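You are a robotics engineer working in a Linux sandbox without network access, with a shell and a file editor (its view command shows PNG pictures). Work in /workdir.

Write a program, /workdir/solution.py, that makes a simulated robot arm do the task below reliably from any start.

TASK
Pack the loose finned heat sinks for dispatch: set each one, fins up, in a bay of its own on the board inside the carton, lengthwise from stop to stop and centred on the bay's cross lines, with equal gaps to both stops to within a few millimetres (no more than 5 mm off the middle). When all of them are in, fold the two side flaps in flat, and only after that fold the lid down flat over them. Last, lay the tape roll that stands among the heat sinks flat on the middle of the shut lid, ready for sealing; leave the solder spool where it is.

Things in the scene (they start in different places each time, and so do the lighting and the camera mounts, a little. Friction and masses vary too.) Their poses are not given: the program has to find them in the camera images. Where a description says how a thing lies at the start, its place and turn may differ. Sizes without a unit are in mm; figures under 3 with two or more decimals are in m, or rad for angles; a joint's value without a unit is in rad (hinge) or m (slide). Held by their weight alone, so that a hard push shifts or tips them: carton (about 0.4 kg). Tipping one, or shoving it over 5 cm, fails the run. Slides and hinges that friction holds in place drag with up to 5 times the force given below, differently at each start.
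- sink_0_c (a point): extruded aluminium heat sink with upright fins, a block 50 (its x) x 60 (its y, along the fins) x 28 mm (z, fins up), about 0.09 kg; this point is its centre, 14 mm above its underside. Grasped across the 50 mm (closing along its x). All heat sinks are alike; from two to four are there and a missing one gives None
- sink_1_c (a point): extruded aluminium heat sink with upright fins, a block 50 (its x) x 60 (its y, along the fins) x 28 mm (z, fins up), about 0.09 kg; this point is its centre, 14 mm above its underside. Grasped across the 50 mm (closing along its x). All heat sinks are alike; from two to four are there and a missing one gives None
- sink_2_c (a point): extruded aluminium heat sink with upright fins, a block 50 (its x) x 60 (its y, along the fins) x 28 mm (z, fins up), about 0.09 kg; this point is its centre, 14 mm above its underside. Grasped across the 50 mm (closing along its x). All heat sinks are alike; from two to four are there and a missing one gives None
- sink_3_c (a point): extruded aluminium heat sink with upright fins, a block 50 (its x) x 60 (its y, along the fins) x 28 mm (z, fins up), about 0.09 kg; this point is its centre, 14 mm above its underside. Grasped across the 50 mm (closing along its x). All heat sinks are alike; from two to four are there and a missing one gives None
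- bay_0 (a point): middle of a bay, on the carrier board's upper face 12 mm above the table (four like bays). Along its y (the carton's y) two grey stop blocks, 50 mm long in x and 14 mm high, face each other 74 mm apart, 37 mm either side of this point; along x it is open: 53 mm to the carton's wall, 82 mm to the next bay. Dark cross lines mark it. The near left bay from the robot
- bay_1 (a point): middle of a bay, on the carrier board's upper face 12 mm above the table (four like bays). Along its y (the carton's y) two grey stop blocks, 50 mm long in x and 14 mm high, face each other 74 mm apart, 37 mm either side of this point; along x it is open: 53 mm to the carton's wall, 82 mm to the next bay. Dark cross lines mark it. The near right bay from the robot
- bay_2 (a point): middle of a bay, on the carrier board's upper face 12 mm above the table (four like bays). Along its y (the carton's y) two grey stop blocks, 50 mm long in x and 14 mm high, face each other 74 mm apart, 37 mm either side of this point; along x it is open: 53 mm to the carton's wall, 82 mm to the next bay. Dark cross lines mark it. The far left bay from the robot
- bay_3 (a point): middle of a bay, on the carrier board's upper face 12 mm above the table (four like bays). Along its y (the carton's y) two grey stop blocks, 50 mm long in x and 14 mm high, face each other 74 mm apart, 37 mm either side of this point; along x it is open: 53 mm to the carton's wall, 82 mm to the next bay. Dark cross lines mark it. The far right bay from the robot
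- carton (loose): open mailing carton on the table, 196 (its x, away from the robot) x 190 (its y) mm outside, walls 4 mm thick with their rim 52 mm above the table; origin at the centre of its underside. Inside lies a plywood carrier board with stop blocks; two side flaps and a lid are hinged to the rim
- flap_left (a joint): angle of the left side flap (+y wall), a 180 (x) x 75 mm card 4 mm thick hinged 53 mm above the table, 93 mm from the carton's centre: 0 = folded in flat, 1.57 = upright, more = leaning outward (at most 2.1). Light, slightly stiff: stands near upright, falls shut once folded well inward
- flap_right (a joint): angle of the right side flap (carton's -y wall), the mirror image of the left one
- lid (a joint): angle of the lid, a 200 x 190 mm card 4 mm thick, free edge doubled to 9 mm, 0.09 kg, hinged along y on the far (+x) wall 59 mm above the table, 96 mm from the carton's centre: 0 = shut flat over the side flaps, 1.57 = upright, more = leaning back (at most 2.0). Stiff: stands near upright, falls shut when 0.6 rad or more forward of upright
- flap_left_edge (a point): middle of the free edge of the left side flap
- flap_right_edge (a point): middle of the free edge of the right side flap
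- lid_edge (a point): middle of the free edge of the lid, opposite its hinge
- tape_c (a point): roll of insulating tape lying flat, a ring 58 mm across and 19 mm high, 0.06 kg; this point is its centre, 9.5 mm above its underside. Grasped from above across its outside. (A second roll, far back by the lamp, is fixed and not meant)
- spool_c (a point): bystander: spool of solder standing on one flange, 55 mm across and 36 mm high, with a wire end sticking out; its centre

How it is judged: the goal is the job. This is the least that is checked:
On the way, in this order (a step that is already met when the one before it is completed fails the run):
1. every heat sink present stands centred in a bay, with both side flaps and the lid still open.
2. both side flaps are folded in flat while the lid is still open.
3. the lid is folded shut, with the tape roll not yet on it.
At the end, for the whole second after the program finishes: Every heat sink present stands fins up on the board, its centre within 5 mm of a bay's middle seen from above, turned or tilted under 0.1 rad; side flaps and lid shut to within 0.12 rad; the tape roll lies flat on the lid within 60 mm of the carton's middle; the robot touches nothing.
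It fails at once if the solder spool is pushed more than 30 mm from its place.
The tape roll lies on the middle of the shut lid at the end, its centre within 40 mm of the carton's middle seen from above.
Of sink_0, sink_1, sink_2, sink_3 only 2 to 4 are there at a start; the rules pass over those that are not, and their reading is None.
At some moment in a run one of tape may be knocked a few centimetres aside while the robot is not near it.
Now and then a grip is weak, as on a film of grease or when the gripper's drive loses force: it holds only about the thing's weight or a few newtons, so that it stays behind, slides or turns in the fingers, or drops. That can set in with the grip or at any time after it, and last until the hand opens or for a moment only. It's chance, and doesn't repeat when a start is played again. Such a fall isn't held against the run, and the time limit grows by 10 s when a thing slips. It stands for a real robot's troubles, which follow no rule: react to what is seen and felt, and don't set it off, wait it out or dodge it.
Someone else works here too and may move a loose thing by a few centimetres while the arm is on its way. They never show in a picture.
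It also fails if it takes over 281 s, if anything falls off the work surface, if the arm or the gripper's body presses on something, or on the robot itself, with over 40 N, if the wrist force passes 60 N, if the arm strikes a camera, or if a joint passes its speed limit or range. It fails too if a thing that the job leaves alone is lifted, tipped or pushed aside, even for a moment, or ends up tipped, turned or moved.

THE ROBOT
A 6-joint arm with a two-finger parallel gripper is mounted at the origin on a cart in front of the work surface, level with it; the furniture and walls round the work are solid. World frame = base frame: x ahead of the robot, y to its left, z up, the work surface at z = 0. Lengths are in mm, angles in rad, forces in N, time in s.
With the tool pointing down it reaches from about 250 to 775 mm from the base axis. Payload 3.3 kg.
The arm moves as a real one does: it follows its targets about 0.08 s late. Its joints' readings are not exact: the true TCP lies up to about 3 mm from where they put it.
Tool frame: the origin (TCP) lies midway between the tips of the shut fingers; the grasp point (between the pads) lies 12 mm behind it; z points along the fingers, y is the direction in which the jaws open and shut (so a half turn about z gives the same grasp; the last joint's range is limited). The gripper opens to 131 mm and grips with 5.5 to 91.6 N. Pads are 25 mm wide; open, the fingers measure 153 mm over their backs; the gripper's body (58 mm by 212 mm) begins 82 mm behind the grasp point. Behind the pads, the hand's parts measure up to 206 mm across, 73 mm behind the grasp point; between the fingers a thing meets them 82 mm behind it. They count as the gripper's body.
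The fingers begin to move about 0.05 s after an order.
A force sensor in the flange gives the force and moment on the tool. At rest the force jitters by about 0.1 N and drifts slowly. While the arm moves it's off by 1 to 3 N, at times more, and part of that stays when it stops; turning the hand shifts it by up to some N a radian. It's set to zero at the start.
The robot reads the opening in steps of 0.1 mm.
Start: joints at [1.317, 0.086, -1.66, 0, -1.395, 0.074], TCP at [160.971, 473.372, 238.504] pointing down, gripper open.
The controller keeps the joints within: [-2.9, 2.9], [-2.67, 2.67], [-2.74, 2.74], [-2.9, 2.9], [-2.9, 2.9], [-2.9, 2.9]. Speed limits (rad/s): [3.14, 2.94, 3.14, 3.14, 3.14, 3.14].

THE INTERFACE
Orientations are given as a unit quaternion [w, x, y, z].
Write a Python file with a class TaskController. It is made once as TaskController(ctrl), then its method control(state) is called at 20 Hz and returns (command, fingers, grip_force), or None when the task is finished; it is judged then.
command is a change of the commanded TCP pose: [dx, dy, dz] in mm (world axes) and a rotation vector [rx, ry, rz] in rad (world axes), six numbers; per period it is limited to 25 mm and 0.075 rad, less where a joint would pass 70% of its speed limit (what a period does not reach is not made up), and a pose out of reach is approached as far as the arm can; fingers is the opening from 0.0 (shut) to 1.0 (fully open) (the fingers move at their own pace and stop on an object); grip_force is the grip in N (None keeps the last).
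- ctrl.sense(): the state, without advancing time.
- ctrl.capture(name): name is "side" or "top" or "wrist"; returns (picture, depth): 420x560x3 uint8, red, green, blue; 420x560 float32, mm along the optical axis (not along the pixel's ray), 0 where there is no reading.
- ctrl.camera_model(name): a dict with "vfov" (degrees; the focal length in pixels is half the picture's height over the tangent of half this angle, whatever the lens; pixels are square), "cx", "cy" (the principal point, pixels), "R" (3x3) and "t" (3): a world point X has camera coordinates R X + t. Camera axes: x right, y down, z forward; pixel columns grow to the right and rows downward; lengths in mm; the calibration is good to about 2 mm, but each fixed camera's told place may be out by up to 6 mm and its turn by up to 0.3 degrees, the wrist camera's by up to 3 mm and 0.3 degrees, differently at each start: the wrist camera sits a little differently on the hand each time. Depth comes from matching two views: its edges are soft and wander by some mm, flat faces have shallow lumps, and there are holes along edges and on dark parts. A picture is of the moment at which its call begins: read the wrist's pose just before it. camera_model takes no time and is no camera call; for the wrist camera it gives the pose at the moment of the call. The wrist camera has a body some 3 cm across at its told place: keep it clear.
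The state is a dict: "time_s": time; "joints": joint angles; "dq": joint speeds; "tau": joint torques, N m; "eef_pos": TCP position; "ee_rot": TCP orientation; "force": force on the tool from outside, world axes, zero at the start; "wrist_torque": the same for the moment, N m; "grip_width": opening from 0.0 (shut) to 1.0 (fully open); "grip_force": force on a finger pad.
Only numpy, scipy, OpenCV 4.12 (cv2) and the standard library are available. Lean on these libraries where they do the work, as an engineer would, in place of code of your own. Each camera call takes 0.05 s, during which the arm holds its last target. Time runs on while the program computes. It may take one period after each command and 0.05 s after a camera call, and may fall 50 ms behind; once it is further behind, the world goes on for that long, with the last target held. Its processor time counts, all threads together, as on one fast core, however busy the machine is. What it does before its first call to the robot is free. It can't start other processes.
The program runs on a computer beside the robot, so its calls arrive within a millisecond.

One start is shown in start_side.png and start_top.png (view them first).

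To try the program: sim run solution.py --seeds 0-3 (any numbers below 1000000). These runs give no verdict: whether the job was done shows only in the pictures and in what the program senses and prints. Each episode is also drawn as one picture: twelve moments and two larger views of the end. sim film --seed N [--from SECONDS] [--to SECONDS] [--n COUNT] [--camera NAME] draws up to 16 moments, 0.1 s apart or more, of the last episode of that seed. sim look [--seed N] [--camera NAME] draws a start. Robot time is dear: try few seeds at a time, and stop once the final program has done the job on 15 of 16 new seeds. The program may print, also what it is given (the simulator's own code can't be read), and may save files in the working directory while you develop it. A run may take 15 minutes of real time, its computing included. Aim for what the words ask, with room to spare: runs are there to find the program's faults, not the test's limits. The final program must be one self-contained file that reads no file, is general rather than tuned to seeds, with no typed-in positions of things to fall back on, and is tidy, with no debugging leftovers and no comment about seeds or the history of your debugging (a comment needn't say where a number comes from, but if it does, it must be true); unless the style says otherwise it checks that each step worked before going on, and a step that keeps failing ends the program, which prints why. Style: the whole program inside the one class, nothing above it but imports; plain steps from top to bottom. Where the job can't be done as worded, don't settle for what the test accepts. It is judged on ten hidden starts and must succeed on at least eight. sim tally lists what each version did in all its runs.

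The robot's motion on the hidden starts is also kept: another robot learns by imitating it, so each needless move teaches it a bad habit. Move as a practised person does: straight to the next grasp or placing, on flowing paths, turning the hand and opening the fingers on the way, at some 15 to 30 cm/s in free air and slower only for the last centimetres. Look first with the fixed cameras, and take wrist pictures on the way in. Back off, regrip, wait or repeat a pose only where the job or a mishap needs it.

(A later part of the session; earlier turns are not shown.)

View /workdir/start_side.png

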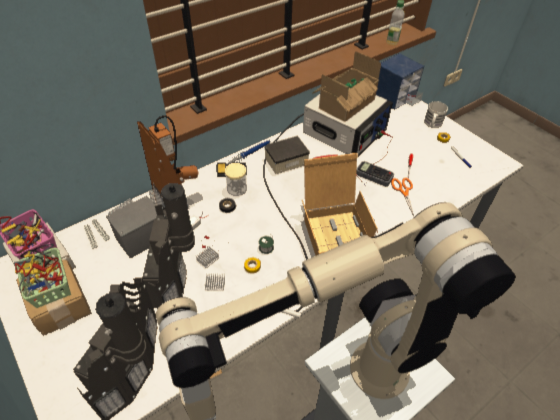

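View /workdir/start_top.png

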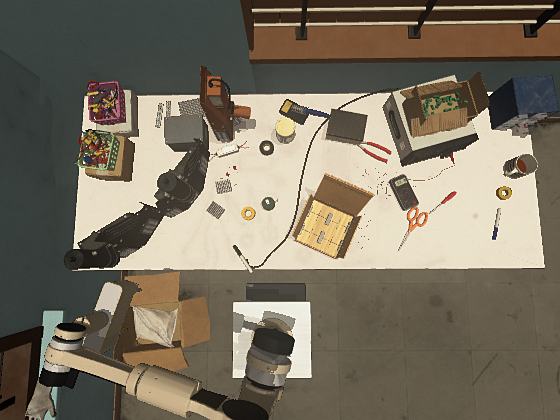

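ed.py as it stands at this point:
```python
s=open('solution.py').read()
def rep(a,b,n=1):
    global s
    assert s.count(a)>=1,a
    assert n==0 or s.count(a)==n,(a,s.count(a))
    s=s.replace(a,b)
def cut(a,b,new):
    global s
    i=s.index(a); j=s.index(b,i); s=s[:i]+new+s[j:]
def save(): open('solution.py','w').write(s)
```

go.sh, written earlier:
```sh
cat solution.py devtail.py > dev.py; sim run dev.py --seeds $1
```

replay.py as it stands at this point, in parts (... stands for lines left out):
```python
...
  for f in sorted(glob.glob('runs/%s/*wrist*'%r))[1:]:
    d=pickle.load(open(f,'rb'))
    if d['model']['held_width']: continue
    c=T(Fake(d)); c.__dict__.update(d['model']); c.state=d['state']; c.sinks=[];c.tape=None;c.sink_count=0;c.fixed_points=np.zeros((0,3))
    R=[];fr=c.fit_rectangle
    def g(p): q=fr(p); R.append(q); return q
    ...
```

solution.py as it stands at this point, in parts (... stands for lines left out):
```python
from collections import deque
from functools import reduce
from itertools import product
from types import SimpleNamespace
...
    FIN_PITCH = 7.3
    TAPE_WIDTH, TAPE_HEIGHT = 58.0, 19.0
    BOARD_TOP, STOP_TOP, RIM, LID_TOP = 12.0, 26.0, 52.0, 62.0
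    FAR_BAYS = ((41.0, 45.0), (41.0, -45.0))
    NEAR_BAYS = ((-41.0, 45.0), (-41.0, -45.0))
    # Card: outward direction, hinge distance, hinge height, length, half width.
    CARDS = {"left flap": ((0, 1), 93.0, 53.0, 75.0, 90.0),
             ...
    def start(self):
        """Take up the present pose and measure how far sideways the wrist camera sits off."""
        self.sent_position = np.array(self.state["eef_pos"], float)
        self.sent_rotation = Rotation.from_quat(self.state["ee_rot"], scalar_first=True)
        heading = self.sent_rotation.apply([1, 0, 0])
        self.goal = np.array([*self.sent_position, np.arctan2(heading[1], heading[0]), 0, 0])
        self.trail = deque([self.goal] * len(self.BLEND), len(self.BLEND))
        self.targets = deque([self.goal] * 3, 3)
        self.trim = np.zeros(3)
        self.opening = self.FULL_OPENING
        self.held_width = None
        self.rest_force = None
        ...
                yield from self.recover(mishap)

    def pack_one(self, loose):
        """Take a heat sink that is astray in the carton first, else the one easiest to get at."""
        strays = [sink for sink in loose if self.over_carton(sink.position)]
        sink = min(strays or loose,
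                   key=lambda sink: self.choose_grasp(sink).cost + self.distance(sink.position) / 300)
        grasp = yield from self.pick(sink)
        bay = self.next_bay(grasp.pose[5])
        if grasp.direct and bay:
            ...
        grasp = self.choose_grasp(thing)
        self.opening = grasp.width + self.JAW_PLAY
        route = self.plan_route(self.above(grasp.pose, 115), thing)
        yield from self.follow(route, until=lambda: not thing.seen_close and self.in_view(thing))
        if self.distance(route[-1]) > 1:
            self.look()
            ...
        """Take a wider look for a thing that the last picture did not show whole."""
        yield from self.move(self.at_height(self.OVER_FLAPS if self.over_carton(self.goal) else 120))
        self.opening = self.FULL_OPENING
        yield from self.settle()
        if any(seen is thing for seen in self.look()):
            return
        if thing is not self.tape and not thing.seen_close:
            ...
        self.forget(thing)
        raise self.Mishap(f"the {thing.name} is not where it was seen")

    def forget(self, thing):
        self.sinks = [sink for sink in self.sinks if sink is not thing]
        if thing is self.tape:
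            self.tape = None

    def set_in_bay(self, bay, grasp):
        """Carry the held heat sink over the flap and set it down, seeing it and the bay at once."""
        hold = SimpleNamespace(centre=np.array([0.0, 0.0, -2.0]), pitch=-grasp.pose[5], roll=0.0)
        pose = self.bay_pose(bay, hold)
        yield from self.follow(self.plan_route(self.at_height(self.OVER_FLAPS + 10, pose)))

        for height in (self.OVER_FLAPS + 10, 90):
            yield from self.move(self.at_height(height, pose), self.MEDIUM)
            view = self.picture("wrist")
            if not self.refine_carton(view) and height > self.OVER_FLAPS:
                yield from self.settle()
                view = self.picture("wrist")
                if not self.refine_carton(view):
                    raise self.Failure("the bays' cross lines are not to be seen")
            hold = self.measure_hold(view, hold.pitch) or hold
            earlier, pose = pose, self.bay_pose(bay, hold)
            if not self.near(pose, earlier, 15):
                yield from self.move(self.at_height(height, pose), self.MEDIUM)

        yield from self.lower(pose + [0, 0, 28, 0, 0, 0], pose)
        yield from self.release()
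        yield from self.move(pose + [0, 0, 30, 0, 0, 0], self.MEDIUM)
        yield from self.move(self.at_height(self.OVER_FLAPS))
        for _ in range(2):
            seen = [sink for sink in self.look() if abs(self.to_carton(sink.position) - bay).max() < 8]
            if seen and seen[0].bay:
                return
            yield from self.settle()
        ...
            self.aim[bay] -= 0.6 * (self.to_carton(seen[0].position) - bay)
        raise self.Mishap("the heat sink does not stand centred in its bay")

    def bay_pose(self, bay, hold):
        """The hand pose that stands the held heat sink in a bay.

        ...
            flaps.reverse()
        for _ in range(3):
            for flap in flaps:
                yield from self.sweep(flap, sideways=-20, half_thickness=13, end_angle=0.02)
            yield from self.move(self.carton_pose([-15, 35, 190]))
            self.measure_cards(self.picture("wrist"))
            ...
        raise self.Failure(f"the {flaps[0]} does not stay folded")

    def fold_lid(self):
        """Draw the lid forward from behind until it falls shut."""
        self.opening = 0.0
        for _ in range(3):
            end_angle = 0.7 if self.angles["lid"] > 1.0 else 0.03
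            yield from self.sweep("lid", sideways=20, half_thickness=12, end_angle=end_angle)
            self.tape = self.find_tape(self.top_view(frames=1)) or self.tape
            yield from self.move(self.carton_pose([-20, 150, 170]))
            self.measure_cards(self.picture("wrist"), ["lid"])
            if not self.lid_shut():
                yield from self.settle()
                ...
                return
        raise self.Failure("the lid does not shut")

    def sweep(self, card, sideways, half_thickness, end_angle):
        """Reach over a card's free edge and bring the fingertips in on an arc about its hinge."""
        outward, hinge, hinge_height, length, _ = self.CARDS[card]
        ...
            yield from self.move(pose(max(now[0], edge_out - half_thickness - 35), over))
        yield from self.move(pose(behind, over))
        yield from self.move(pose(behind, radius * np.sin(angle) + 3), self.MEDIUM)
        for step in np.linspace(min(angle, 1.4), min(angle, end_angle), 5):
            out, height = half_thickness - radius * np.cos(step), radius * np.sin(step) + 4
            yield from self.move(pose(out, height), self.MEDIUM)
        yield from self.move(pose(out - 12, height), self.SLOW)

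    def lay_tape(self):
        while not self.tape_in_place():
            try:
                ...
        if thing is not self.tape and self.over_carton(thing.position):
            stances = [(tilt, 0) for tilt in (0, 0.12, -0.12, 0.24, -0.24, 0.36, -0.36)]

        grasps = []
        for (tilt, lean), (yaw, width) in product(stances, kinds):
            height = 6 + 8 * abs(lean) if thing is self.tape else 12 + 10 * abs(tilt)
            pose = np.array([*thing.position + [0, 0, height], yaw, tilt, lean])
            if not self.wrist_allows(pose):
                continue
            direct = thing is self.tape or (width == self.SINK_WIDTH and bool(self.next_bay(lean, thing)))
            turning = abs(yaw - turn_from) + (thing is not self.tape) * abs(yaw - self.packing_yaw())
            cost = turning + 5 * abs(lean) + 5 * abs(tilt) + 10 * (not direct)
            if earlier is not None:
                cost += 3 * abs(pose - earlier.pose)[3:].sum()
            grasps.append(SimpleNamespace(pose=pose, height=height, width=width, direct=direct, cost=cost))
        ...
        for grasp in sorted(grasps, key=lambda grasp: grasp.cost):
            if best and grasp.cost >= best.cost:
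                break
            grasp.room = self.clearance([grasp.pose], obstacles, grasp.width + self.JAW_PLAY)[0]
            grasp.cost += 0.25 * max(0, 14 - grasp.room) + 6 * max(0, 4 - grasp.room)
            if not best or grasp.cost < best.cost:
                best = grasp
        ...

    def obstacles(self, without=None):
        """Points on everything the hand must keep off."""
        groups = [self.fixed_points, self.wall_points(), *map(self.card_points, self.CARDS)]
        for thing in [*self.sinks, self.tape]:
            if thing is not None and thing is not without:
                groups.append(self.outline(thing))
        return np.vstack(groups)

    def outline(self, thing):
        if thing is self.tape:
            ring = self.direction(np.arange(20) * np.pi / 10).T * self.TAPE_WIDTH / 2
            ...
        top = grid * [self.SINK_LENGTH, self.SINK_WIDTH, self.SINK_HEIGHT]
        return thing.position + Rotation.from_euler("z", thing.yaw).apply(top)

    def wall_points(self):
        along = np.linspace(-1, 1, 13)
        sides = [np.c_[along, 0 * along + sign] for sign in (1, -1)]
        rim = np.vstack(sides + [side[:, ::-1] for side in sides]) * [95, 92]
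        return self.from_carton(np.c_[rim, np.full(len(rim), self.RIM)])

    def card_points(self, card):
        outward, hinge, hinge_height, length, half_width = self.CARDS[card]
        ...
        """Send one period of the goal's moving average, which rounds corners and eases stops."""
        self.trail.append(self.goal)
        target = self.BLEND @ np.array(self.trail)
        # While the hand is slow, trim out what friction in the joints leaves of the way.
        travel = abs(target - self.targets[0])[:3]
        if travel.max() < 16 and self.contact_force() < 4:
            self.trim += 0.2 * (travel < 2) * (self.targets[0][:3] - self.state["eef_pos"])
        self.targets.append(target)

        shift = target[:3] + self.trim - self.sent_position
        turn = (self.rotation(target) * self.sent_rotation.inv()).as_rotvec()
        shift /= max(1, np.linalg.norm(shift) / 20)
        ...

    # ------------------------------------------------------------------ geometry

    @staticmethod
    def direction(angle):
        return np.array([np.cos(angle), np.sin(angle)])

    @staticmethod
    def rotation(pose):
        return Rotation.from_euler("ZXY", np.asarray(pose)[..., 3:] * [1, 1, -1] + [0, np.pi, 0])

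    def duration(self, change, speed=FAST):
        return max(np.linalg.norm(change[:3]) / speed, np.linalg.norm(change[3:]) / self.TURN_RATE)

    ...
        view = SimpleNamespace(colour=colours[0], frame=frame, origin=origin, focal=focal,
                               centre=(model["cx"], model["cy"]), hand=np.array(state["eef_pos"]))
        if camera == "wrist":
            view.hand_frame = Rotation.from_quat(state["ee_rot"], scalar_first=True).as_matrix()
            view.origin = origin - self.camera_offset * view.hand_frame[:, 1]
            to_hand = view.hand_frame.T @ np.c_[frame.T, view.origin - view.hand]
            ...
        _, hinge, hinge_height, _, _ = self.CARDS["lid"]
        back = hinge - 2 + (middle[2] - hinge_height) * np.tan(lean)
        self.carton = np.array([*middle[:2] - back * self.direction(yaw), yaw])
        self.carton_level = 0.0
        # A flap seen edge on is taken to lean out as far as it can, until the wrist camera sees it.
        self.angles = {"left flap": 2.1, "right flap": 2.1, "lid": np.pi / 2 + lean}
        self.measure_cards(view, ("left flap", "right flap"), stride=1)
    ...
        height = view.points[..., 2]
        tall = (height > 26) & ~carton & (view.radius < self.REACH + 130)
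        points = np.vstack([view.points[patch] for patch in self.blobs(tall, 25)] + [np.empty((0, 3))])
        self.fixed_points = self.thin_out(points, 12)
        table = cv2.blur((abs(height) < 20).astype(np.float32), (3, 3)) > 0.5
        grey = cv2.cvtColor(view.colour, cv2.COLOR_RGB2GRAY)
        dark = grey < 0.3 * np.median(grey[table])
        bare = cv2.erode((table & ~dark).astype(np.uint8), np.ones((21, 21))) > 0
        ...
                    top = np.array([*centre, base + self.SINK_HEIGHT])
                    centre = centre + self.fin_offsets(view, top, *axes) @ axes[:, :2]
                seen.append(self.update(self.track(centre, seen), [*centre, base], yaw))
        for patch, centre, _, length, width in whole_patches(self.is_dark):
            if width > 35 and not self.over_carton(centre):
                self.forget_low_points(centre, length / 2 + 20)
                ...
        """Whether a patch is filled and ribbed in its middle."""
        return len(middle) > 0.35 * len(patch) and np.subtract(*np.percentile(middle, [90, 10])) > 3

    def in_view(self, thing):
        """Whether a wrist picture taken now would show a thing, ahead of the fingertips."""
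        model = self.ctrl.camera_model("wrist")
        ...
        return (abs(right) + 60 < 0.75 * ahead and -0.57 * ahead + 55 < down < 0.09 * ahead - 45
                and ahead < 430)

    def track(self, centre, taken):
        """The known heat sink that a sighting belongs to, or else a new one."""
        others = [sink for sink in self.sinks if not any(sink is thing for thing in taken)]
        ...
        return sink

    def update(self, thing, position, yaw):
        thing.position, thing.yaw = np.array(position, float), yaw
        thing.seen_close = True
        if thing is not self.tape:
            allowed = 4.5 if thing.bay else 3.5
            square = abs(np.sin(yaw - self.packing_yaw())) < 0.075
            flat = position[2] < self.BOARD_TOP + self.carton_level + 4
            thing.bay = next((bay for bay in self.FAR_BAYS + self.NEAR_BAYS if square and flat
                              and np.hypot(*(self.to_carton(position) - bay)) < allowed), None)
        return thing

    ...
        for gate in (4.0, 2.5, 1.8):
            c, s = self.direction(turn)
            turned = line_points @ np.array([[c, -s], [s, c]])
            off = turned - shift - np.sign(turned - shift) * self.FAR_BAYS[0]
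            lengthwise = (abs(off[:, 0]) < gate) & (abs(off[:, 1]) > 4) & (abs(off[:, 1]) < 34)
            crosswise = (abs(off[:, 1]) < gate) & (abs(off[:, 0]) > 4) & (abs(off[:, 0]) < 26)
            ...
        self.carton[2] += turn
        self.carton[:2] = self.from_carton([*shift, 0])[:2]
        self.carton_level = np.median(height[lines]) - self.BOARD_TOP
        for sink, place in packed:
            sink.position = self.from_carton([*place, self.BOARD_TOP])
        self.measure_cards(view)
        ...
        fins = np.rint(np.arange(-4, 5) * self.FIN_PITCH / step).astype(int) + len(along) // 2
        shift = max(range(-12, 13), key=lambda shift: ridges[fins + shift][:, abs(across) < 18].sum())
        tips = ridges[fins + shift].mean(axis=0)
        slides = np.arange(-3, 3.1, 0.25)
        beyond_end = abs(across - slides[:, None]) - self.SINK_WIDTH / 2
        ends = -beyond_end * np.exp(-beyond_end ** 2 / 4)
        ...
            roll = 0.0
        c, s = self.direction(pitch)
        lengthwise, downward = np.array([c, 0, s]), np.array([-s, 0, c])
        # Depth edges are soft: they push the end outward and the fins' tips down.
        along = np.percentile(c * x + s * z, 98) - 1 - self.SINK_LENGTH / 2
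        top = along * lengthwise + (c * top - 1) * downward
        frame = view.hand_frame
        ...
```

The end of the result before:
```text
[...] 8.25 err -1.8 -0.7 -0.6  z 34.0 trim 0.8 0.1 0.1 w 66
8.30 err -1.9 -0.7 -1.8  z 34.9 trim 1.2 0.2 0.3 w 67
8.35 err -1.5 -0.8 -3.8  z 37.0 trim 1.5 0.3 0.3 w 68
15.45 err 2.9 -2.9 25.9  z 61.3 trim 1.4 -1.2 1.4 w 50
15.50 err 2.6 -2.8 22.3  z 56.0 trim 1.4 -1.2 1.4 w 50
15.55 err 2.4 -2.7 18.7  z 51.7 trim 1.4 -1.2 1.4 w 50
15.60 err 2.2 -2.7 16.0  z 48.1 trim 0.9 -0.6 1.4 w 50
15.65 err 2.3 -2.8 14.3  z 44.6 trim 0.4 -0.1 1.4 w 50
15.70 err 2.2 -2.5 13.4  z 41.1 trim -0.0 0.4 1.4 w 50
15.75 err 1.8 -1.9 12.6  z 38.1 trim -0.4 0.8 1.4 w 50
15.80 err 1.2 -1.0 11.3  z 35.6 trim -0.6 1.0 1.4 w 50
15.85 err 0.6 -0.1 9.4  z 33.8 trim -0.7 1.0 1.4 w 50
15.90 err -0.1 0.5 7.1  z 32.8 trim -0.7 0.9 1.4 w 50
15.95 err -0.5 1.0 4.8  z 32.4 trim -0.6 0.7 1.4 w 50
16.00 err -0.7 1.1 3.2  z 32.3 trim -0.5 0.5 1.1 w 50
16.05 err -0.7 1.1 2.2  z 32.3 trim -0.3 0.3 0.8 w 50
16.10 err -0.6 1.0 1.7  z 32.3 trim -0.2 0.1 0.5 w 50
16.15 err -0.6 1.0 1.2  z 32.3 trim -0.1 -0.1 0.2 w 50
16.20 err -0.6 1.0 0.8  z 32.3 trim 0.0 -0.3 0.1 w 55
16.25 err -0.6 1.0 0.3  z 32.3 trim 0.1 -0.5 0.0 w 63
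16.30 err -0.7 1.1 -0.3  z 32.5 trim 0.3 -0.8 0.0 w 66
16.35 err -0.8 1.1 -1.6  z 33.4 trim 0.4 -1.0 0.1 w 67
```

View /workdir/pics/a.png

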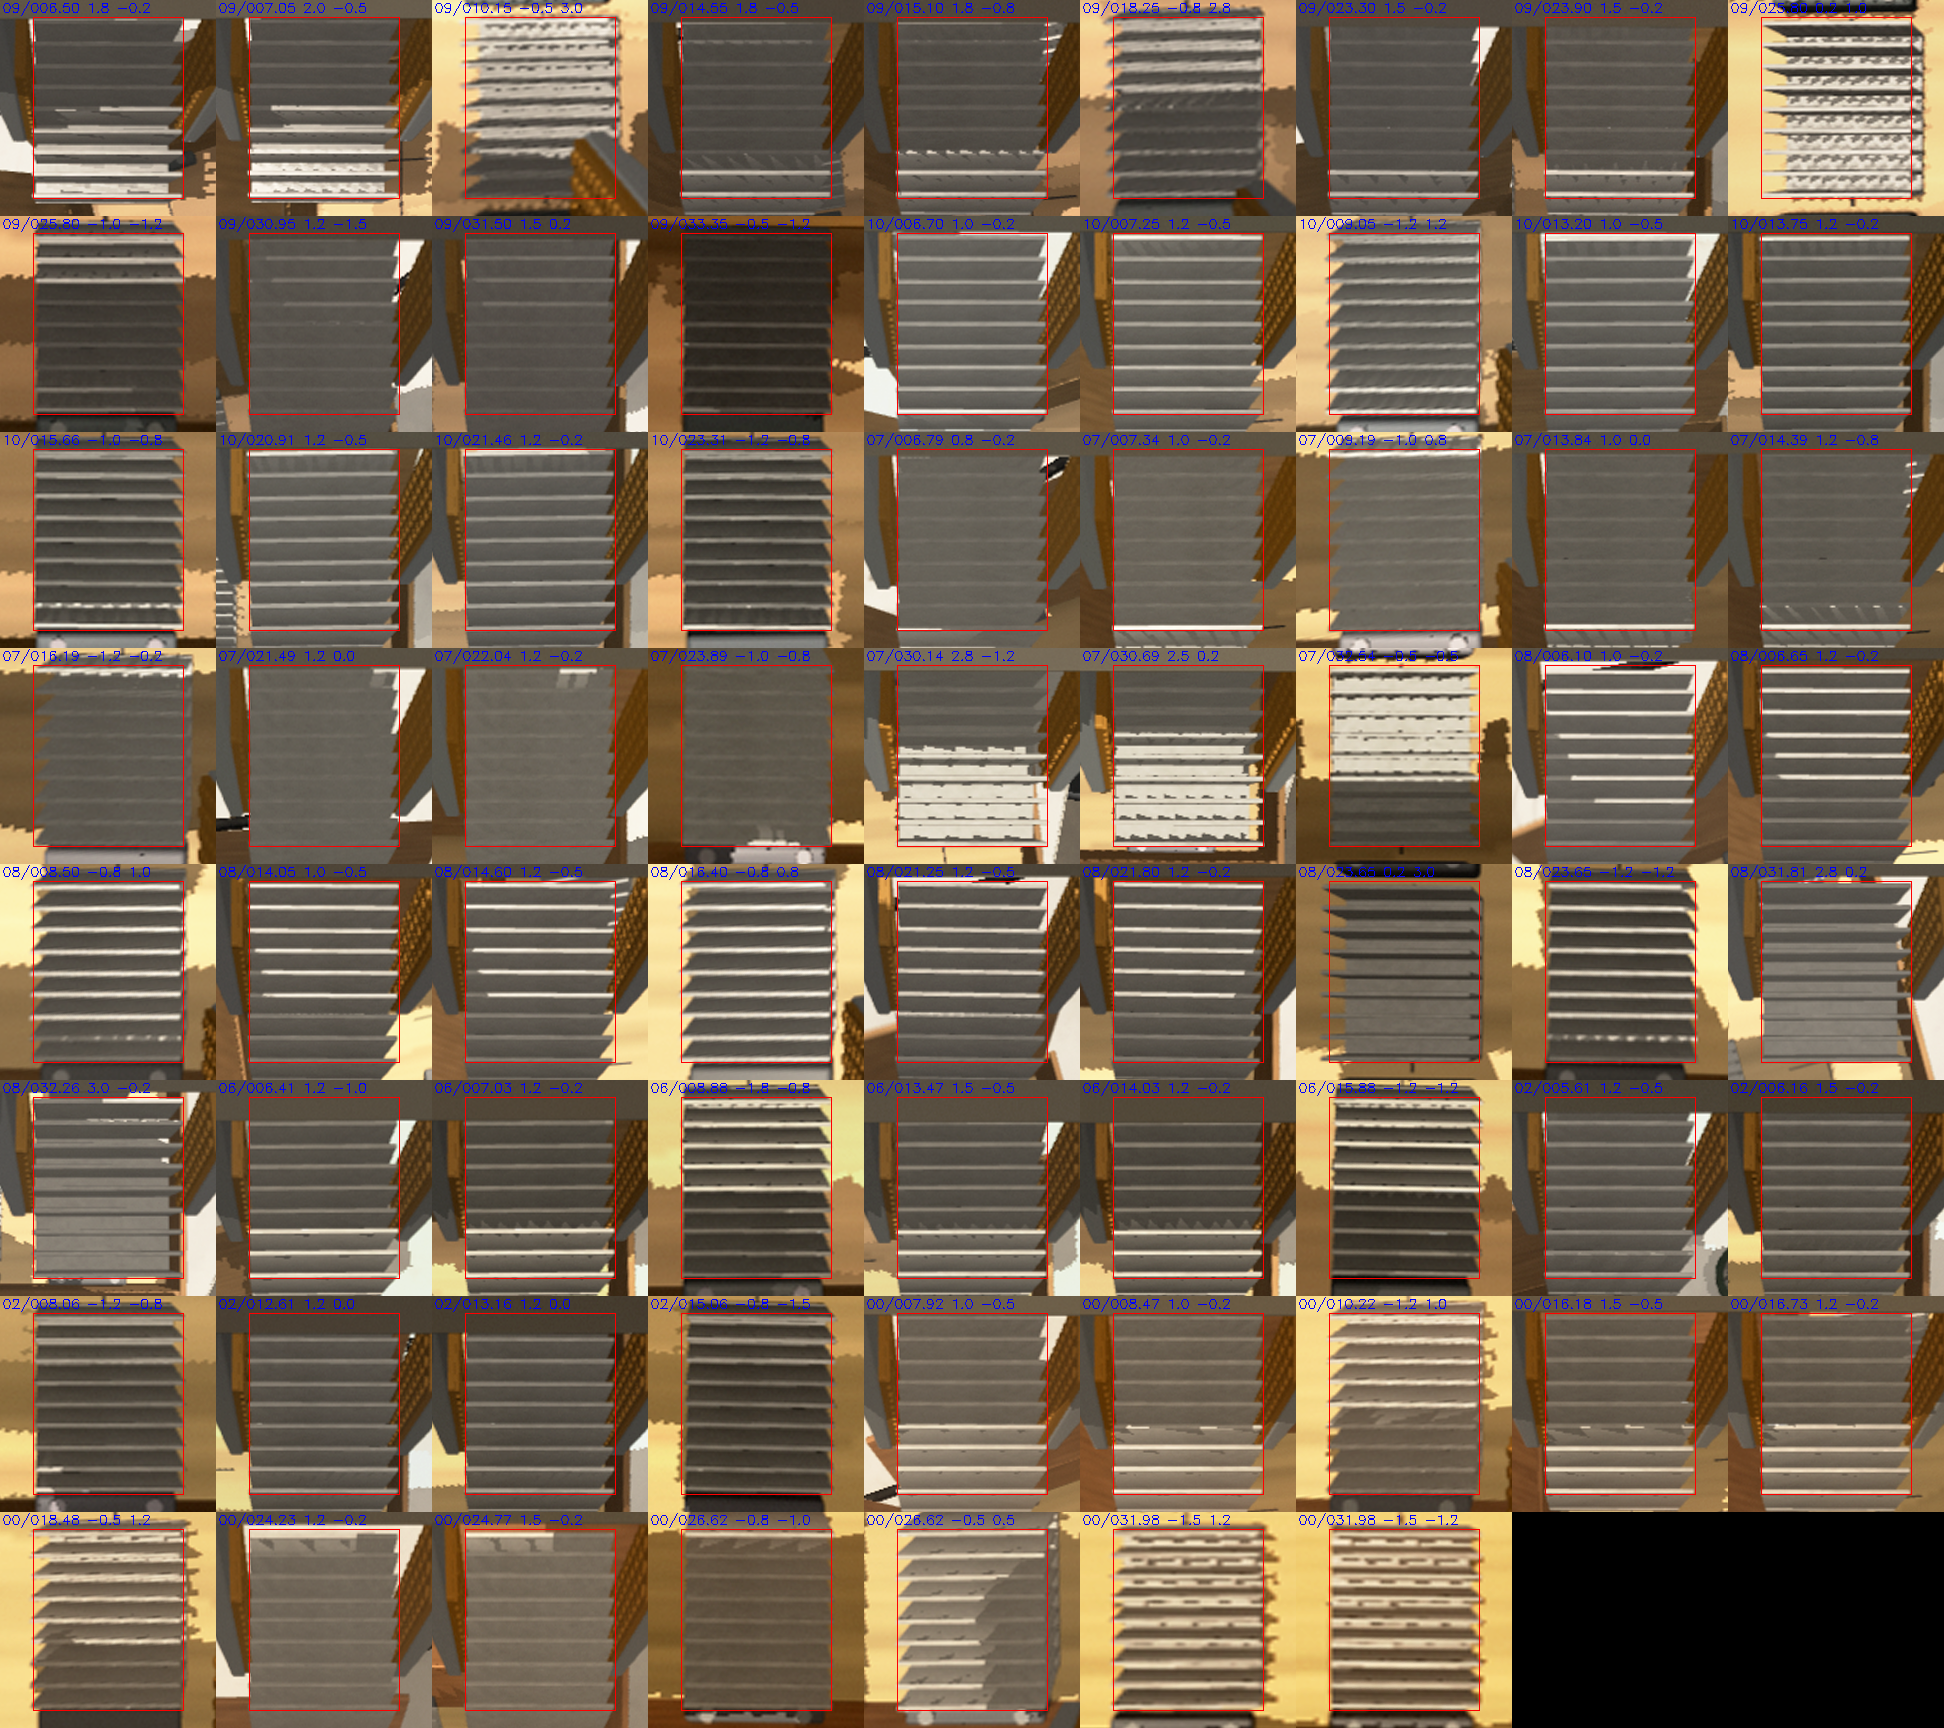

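```bash
cd /workdir; cat > p9.py <<'E'
from ed import *
rep("((41.0, 45.0), (41.0, -45.0))","((41.0, -45.0), (41.0, 45.0))")
rep("((-41.0, 45.0), (-41.0, -45.0))","((-41.0, -45.0), (-41.0, 45.0))")
rep("np.sign(turned - shift) * self.FAR_BAYS[0]","np.sign(turned - shift) * np.abs(self.FAR_BAYS[0])")
rep("        self.trim = np.zeros(3)\n","")
cut("        # While the hand is slow","        self.targets.append",'''        # Commands that the robot cut short leave a lasting gap; take it up while the hand is slow.
        if self.duration(target - self.targets[0]) < 0.04 and self.contact_force() < 4:
            gap = self.state["eef_pos"] - self.targets[0][:3]
            twist = (self.hand_rotation(self.state) * self.rotation(self.targets[0]).inv()).as_rotvec()
            if np.linalg.norm(gap) > 6:
                self.sent_position = self.sent_position + 0.25 * gap
            if np.linalg.norm(twist) > 0.04:
                self.sent_rotation = Rotation.from_rotvec(0.25 * twist) * self.sent_rotation
''')
rep("target[:3] + self.trim - ","target[:3] - ")
rep('Rotation.from_quat(self.state["ee_rot"], scalar_first=True)','self.hand_rotation(self.state)')
rep('Rotation.from_quat(state["ee_rot"], scalar_first=True).as_matrix()','self.hand_rotation(state).as_matrix()')
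rep('''    def duration(self''','''    @staticmethod
    def hand_rotation(state):
        return Rotation.from_quat(state["ee_rot"], scalar_first=True)

    def duration(self''')
rep('''        # Depth edges are soft: they push the end outward and the fins' tips down.
        along = np.percentile(c * x + s * z, 98) - 1 - self''','''        # Soft depth edges leave the fins' tips about 1 mm low.
        along = np.percentile(c * x + s * z, 98) + 0.5 - self''')
rep("slides = np.arange(-3, 3.1, 0.25)","slides = np.arange(-2, 2.1, 0.25)")
# ordering
cut('        """Take a heat sink that is astray','        grasp = yield from self.pick(sink)','''        """Take a heat sink astray in the carton first, else the one easiest to get at.

        One that needs a leaning hand goes ahead once the near bays are due, so that it has the
        choice of both.
        """
        def effort(sink):
            grasp = self.choose_grasp(sink)
            leaning = abs(grasp.pose[5]) > 0.2 and grasp.room > 8 and self.next_bay(0) in self.NEAR_BAYS
            return grasp.cost + self.distance(grasp.pose) / 300 - 20 * leaning

        sink = min([sink for sink in loose if self.over_carton(sink.position)] or loose, key=effort)
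''')
# set_in_bay
cut("        pose = self.bay_pose(bay, hold)\n        yield from self.follow","        for _ in range(2):\n            seen",'''        pose = self.bay_pose(bay, hold)
        entry = self.at_height(self.OVER_FLAPS + 10, pose)
        if not self.over_carton(self.goal):
            yield from self.follow(self.plan_route(entry), until=lambda: self.bay_in_view(bay))

        for height in (self.OVER_FLAPS + 10, 90):
            view = self.picture("wrist")
            self.refine_carton(view)
            hold = self.measure_hold(view, hold.pitch) or hold
            earlier, pose = pose, self.bay_pose(bay, hold)
            if height > self.OVER_FLAPS:
                yield from self.follow(self.plan_route(self.at_height(height, pose)))
                yield from self.move(self.at_height(90, pose), self.MEDIUM)
            elif not self.near(pose, earlier, 15):
                yield from self.move(self.at_height(height, pose), self.MEDIUM)
        if not self.carton_seen_close:
            raise self.Failure("the bays' cross lines are not to be seen")

        yield from self.lower(pose + [0, 0, 28, 0, 0, 0], pose)
        yield from self.release()
        yield from self.move(self.above(pose, 30), self.MEDIUM)
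        yield from self.move(self.at_height(self.OVER_FLAPS, self.above(pose, 110)))
''')
cut("        for height in (self.OVER_FLAPS + 10, 90):","        if not self.carton_seen_close",'''        hold = self.sight_bay(hold)
        pose = self.bay_pose(bay, hold)
        yield from self.follow(self.plan_route(self.at_height(self.OVER_FLAPS + 10, pose)))
        yield from self.move(self.at_height(95, pose))

        hold = self.sight_bay(hold)
        earlier, pose = pose, self.bay_pose(bay, hold)
        if not self.near(pose, earlier, 15):
            yield from self.move(self.at_height(95, pose), self.MEDIUM)
''')
rep('''        entry = self.at_height(self.OVER_FLAPS + 10, pose)
        if not self.over_carton(self.goal):
            yield from self.follow(self.plan_route(entry), until=lambda: self.bay_in_view(bay))
''','''        route = self.plan_route(self.at_height(self.OVER_FLAPS + 10, pose))
        yield from self.follow(route, until=lambda: self.bay_in_view(bay))
''')
rep('''            yield from self.settle()
        if seen:''','''            yield from self.wait(5)
        if seen:''')
rep('''    def bay_pose(self''','''    def sight_bay(self, hold):
        """Update the carton's pose, and return the heat sink's in the hand, from one wrist picture."""
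        view = self.picture("wrist")
        self.refine_carton(view)
        return self.measure_hold(view, hold.pitch) or hold

    def bay_pose(self''')
cut("    def in_view(self","    def track(",'''    def in_view(self, point, lowest=0.09):
        """Whether a wrist picture taken now would show what lies round a point, ahead of the fingers."""
        model = self.ctrl.camera_model("wrist")
        right, down, ahead = model["R"] @ point + model["t"]
        return (abs(right) + 60 < 0.75 * ahead and -0.57 * ahead + 55 < down < lowest * ahead - 45
                and ahead < 430)

    def bay_in_view(self, bay):
        """Whether a bay shows ahead of the held heat sink, with the camera past the left flap."""
        model = self.ctrl.camera_model("wrist")
        x, y = self.to_carton(-np.array(model["t"]) @ model["R"])
        return x < 90 and y < 80 and self.in_view(self.from_carton([*bay, self.BOARD_TOP]), lowest=-0.02)

''')
rep("self.in_view(thing))","self.in_view(thing.position))")
rep("        self.carton_level = 0.0\n","        self.carton_level, self.carton_seen_close = 0.0, False\n")
rep("        for sink, place in packed:","        self.carton_seen_close = True\n        for sink, place in packed:")
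rep('''        thing.position, thing.yaw = np.array(position, float), yaw
''','''        if thing.bay and np.linalg.norm(position - thing.position) < 3.5 and abs(np.sin(yaw - thing.yaw)) < 0.06:
            return thing
        thing.position, thing.yaw = np.array(position, float), yaw
''')
rep('''            allowed = 4.5 if thing.bay else 3.5
''','')
rep("- bay)) < allowed)","- bay)) < 3.7)")
# sweeps
rep('''            end_angle = 0.7 if self.angles["lid"] > 1.0 else 0.03
            yield from self.sweep("lid", sideways=20, half_thickness=12, end_angle=end_angle)
''','''            yield from self.sweep("lid", sideways=20, half_thickness=12)
''')
rep(", half_thickness=13, end_angle=0.02)",", half_thickness=13)")
rep("half_thickness, end_angle):","half_thickness):")
rep("Draw the lid forward from behind until it falls shut.","Draw the lid forward from behind and follow it down, as a stiff hinge may hold it.")
cut("        for step in np.linspace(min(angle, 1.4)","    def lay_tape",'''        for step in np.linspace(min(angle, 1.4), min(angle, 28 / radius), 6):
            out, height = half_thickness - radius * np.cos(step), radius * np.sin(step) + 4
            yield from self.move(pose(out, height), self.FAST if card == "lid" else self.MEDIUM)

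        # Smooth it flat towards its free edge, stopping short of pressing on it.
        flat = 4 + 0.028 * radius
        self.rest_force = self.state["force"][2]
        with suppress(self.Mishap):
            yield from self.move(pose(half_thickness - radius, flat), self.MEDIUM)
            yield from self.move(pose(half_thickness - radius - 18, flat), self.SLOW)
        self.rest_force = None

''')
rep("from functools","from contextlib import suppress\nfrom functools")
rep("            yield from self.move(self.carton_pose([-20, 150, 170]))\n","            yield from self.move(self.carton_pose([-50, 130, 140]))\n")
# low clutter
cut("        for patch, centre, _, length, width in whole_patches(self.is_dark)","    @staticmethod\n    def finned",'''        self.note_low_points(view, height)
        return seen

    def note_low_points(self, view, height):
        """Replace the low obstacles within this picture by what it shows."""
        columns, rows = np.rint(self.project(view, self.low_points)).astype(int).T
        last_row, last_column = np.subtract(view.hidden.shape, 1)
        unseen = view.hidden[np.clip(rows, 0, last_row), np.clip(columns, 0, last_column)]
        raised = cv2.erode(((height > 6) & (height < 62)).astype(np.uint8), np.ones((3, 3)))
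        points = view.points[::2, ::2][raised[::2, ::2] > 0]
        self.low_points = np.vstack([self.low_points[unseen], self.thin_out(points, 6)])

''')
rep('''        self.fixed_points = self.thin_out(points, 12)
''','''        points = self.thin_out(points, 12)
        self.tall_points, self.low_points = points[points[:, 2] > 62], points[points[:, 2] <= 62]
''')
rep('''        groups = [self.fixed_points, self.wall_points(), *map(self.card_points, self.CARDS)]
''','''        groups = [self.tall_points, self.low_points_beside(without), self.wall_points(),
                  *map(self.card_points, self.CARDS)]
''')
rep('''    def outline(self''','''    def low_points_beside(self, thing):
        """The low obstacles, less the points that lie on this thing."""
        if thing is None:
            return self.low_points
        x, y, _ = Rotation.from_euler("z", -thing.yaw).apply(self.low_points - thing.position).T
        if not thing.seen_close:
            beside = np.hypot(x, y) > 55
        elif thing is self.tape:
            beside = np.hypot(x, y) > self.TAPE_WIDTH / 2 + 4
        else:
            beside = (abs(x) > self.SINK_LENGTH / 2 + 8) | (abs(y) > self.SINK_WIDTH / 2 + 7)
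        return self.low_points[beside]

    def outline(self''')
rep('''    def forget(self, thing):
''','''    def forget(self, thing):
        self.low_points = self.low_points_beside(thing)
''')
rep('''        return self.from_carton(np.c_[rim, np.full(len(rim), self.RIM)])
''','''        stops = product((-66, -53, -41, -29, -16, 16, 29, 41, 53, 66), (-82, -8, 8, 82), [self.STOP_TOP])
        return self.from_carton(np.vstack([np.c_[rim, np.full(len(rim), self.RIM)], *stops]))
''')
rep("    def wall_points(self):\n","    def wall_points(self):\n        \"\"\"Points on the carton's rim and on the stop blocks.\"\"\"\n")
rep("for (tilt, lean), (yaw, width) in product(stances, kinds):\n            height = 6 + 8 * abs(lean) if thing is self.tape else 12 + 10 * abs(tilt)",
    "for (tilt, lean), (yaw, width), higher in product(stances, kinds, (0, 5)):\n            height = higher + (6 + 8 * abs(lean) if thing is self.tape else 12 + 10 * abs(tilt))")
rep("+ 10 * (not direct)\n","+ 10 * (not direct) + 0.3 * higher\n")
rep('''            pose = np.array([*thing.position + [0, 0, height], yaw, tilt, lean])
            if not self.wrist_allows(pose):
                continue
            direct = thing is self.tape or (width == self.SINK_WIDTH and bool(self.next_bay(lean, thing)))
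''','''            pose = np.array([*thing.position + [0, 0, height], yaw, tilt, lean])
            direct = thing is self.tape or (width == self.SINK_WIDTH and has_bay[lean])
''')
rep("        grasps = []\n","        has_bay = {lean: self.next_bay(lean, thing) is not None for _, lean in stances}\n        grasps = []\n")
rep('''                break
            grasp.room =''','''                break
            if not self.wrist_allows(grasp.pose):
                continue
            grasp.room =''')
save()
E
python3 p9.py; sed -i 's/s.trim,/0,0,0,/' devtail.py; sed -i 's/c.fixed_points=np.zeros((0,3))/c.low_points=np.zeros((0,3))/' replay.py; sed -i 's/fixed_points/tall_points/; /^  f=c.fit/,$d' off.py; python3 off.py | tail -12; sh go.sh 2,3,7,8
```

```text
    [564. 221.   0.] 1.83 [564.   221.    12.    -1.31   0.     0.42] 50.0 29.1 True 2 0.018 0.127
cpu 0.030666360999999753 0.09506446200000074
0 off 2.4 [ 454.92 -234.19   -0.47] {'left flap': 1.86, 'right flap': 1.87, 'lid': 1.8} tape [656.07  81.31   0.  ] 617 4343
    [444.  37.   0.] 0.61 [444.    37.    12.     0.61   0.     0.  ] 50.0 39.5 True 1 0.015 0.018
    [568. 121.   0.] 1.09 [568.   121.    12.     1.09   0.    -0.17] 50.0 22.8 True 1 0.004 0.045
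2 0.080 [('heat sink', array([556.94, 113.56,  -0.85]), np.float64(1.07)), ('heat sink', array([434.13,  35.77,  -0.85]), np.float64(0.6))] [ 454.92 -234.19   -0.47] 0.0 {'left flap': 1.86, 'right flap': 1.87, 'lid': 1.8}
3 0.066 [('heat sink', array([435.46,  36.88,  -0.02]), np.float64(0.63))] [ 454.92 -234.19   -0.47] 0.0 {'left flap': 1.86, 'right flap': 1.87, 'lid': 1.8}
4 0.067 [('heat sink', array([435.9 ,  36.45,   0.21]), np.float64(0.6))] [ 454.92 -234.19   -0.47] 0.0 {'left flap': 1.86, 'right flap': 1.87, 'lid': 1.8}
5 0.027 [] [ 454.92 -234.19   -0.47] 0.0 {'left flap': 1.86, 'right flap': 1.87, 'lid': 1.8}
6 0.041 [] [ 446.55 -231.66   -0.46] -0.41784954 {'left flap': 1.84, 'right flap': 1.81, 'lid': 1.83}
7 0.045 [] [ 446.03 -232.07   -0.46] -0.014389038 {'left flap': 1.84, 'right flap': 1.81, 'lid': 1.83}
8 0.041 [] [ 446.92 -231.46   -0.46] -0.6377497 {'left flap': 1.84, 'right flap': 1.8, 'lid': 1.83}
seed 2: ran (52.67 s, 0.07 s of it while the program computed)
  peaks (forces smoothed over 0.04 s; joint_speed as a share of its limit): {'wrist_N': 3.48, 'joint_speed': 0.44}; upsets: ['sink_0 was moved 19 mm at 4.2 s']
  printed:
    runs/r013
    Done: heat sinks packed, carton shut, tape roll on the lid.
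    n 4 err [array([-0.55,  1.14, -0.01]), array([-0.23,  1.09, -0.04]), array([0.42, 0.02, 0.02]), array([-2.96,  2.17,  0.01])] tape [-0.98 -0.39] [-0.01 -0.01  0.03]
seed 3: ran (50.18 s, 0.12 s of it while the program computed)
  peaks (forces smoothed over 0.04 s; joint_speed as a share of its limit): {'wrist_N': 3.75, 'joint_speed': 0.39}; upsets: ['sink_0 was moved 25 mm at 1.5 s', 'tape knocked at 39.0 s']
  printed:
    runs/r011
    28.0 s: the load slipped out of the fingers
    Done: heat sinks packed, carton shut, tape roll on the lid.
    n 4 err [array([0.8 , 1.2 , 0.01]), array([ 0.66,  2.76, -0.01]), array([ 0.81,  0.13, -0.01]), array([ 1.46,  0.61, -0.01])] tape [0.08 2.08] [ 0.01 -0.01  0.04]
seed 7: ran (44.25 s, 0.1 s of it while the program computed)
  peaks (forces smoothed over 0.04 s; joint_speed as a share of its limit): {'wrist_N': 3.64, 'joint_speed': 0.65}; upsets: ['tape knocked at 13.7 s']
  printed:
    runs/r012
    Done: heat sinks packed, carton shut, tape roll on the lid.
    n 4 err [array([-1.76,  0.61,  0.01]), array([-1.14,  1.71, -0.02]), array([ 0.48,  2.04, -0.  ]), array([0.56, 0.83, 0.03])] tape [-0.78  0.16] [ 0.   -0.01  0.01]
seed 8: ran (45.43 s, 0.33 s of it while the program computed)
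  peaks (forces smoothed over 0.04 s; joint_speed as a share of its limit): {'wrist_N': 4.02, 'joint_speed': 0.33}; upsets: ['sink_0 was moved 16 mm at 2.0 s', 'tape knocked at 27.4 s']
  printed:
    runs/r014
    Done: heat sinks packed, carton shut, tape roll on the lid.
    n 4 err [array([ 0.11,  0.78, -0.02]), array([ 0.32,  1.43, -0.03]), array([ 0.85, -0.02, -0.01]), array([ 0.41,  1.46, -0.01])] tape [-0.53 -0.51] [-0.   -0.02  0.04]
seed 2 drawn, picture: /workdir/pics/film_24_2.png
seed 3 drawn, picture: /workdir/pics/film_24_3.png
seed 7 drawn, picture: /workdir/pics/film_24_7.png
seed 8 drawn, picture: /workdir/pics/film_24_8.png
4 run
```

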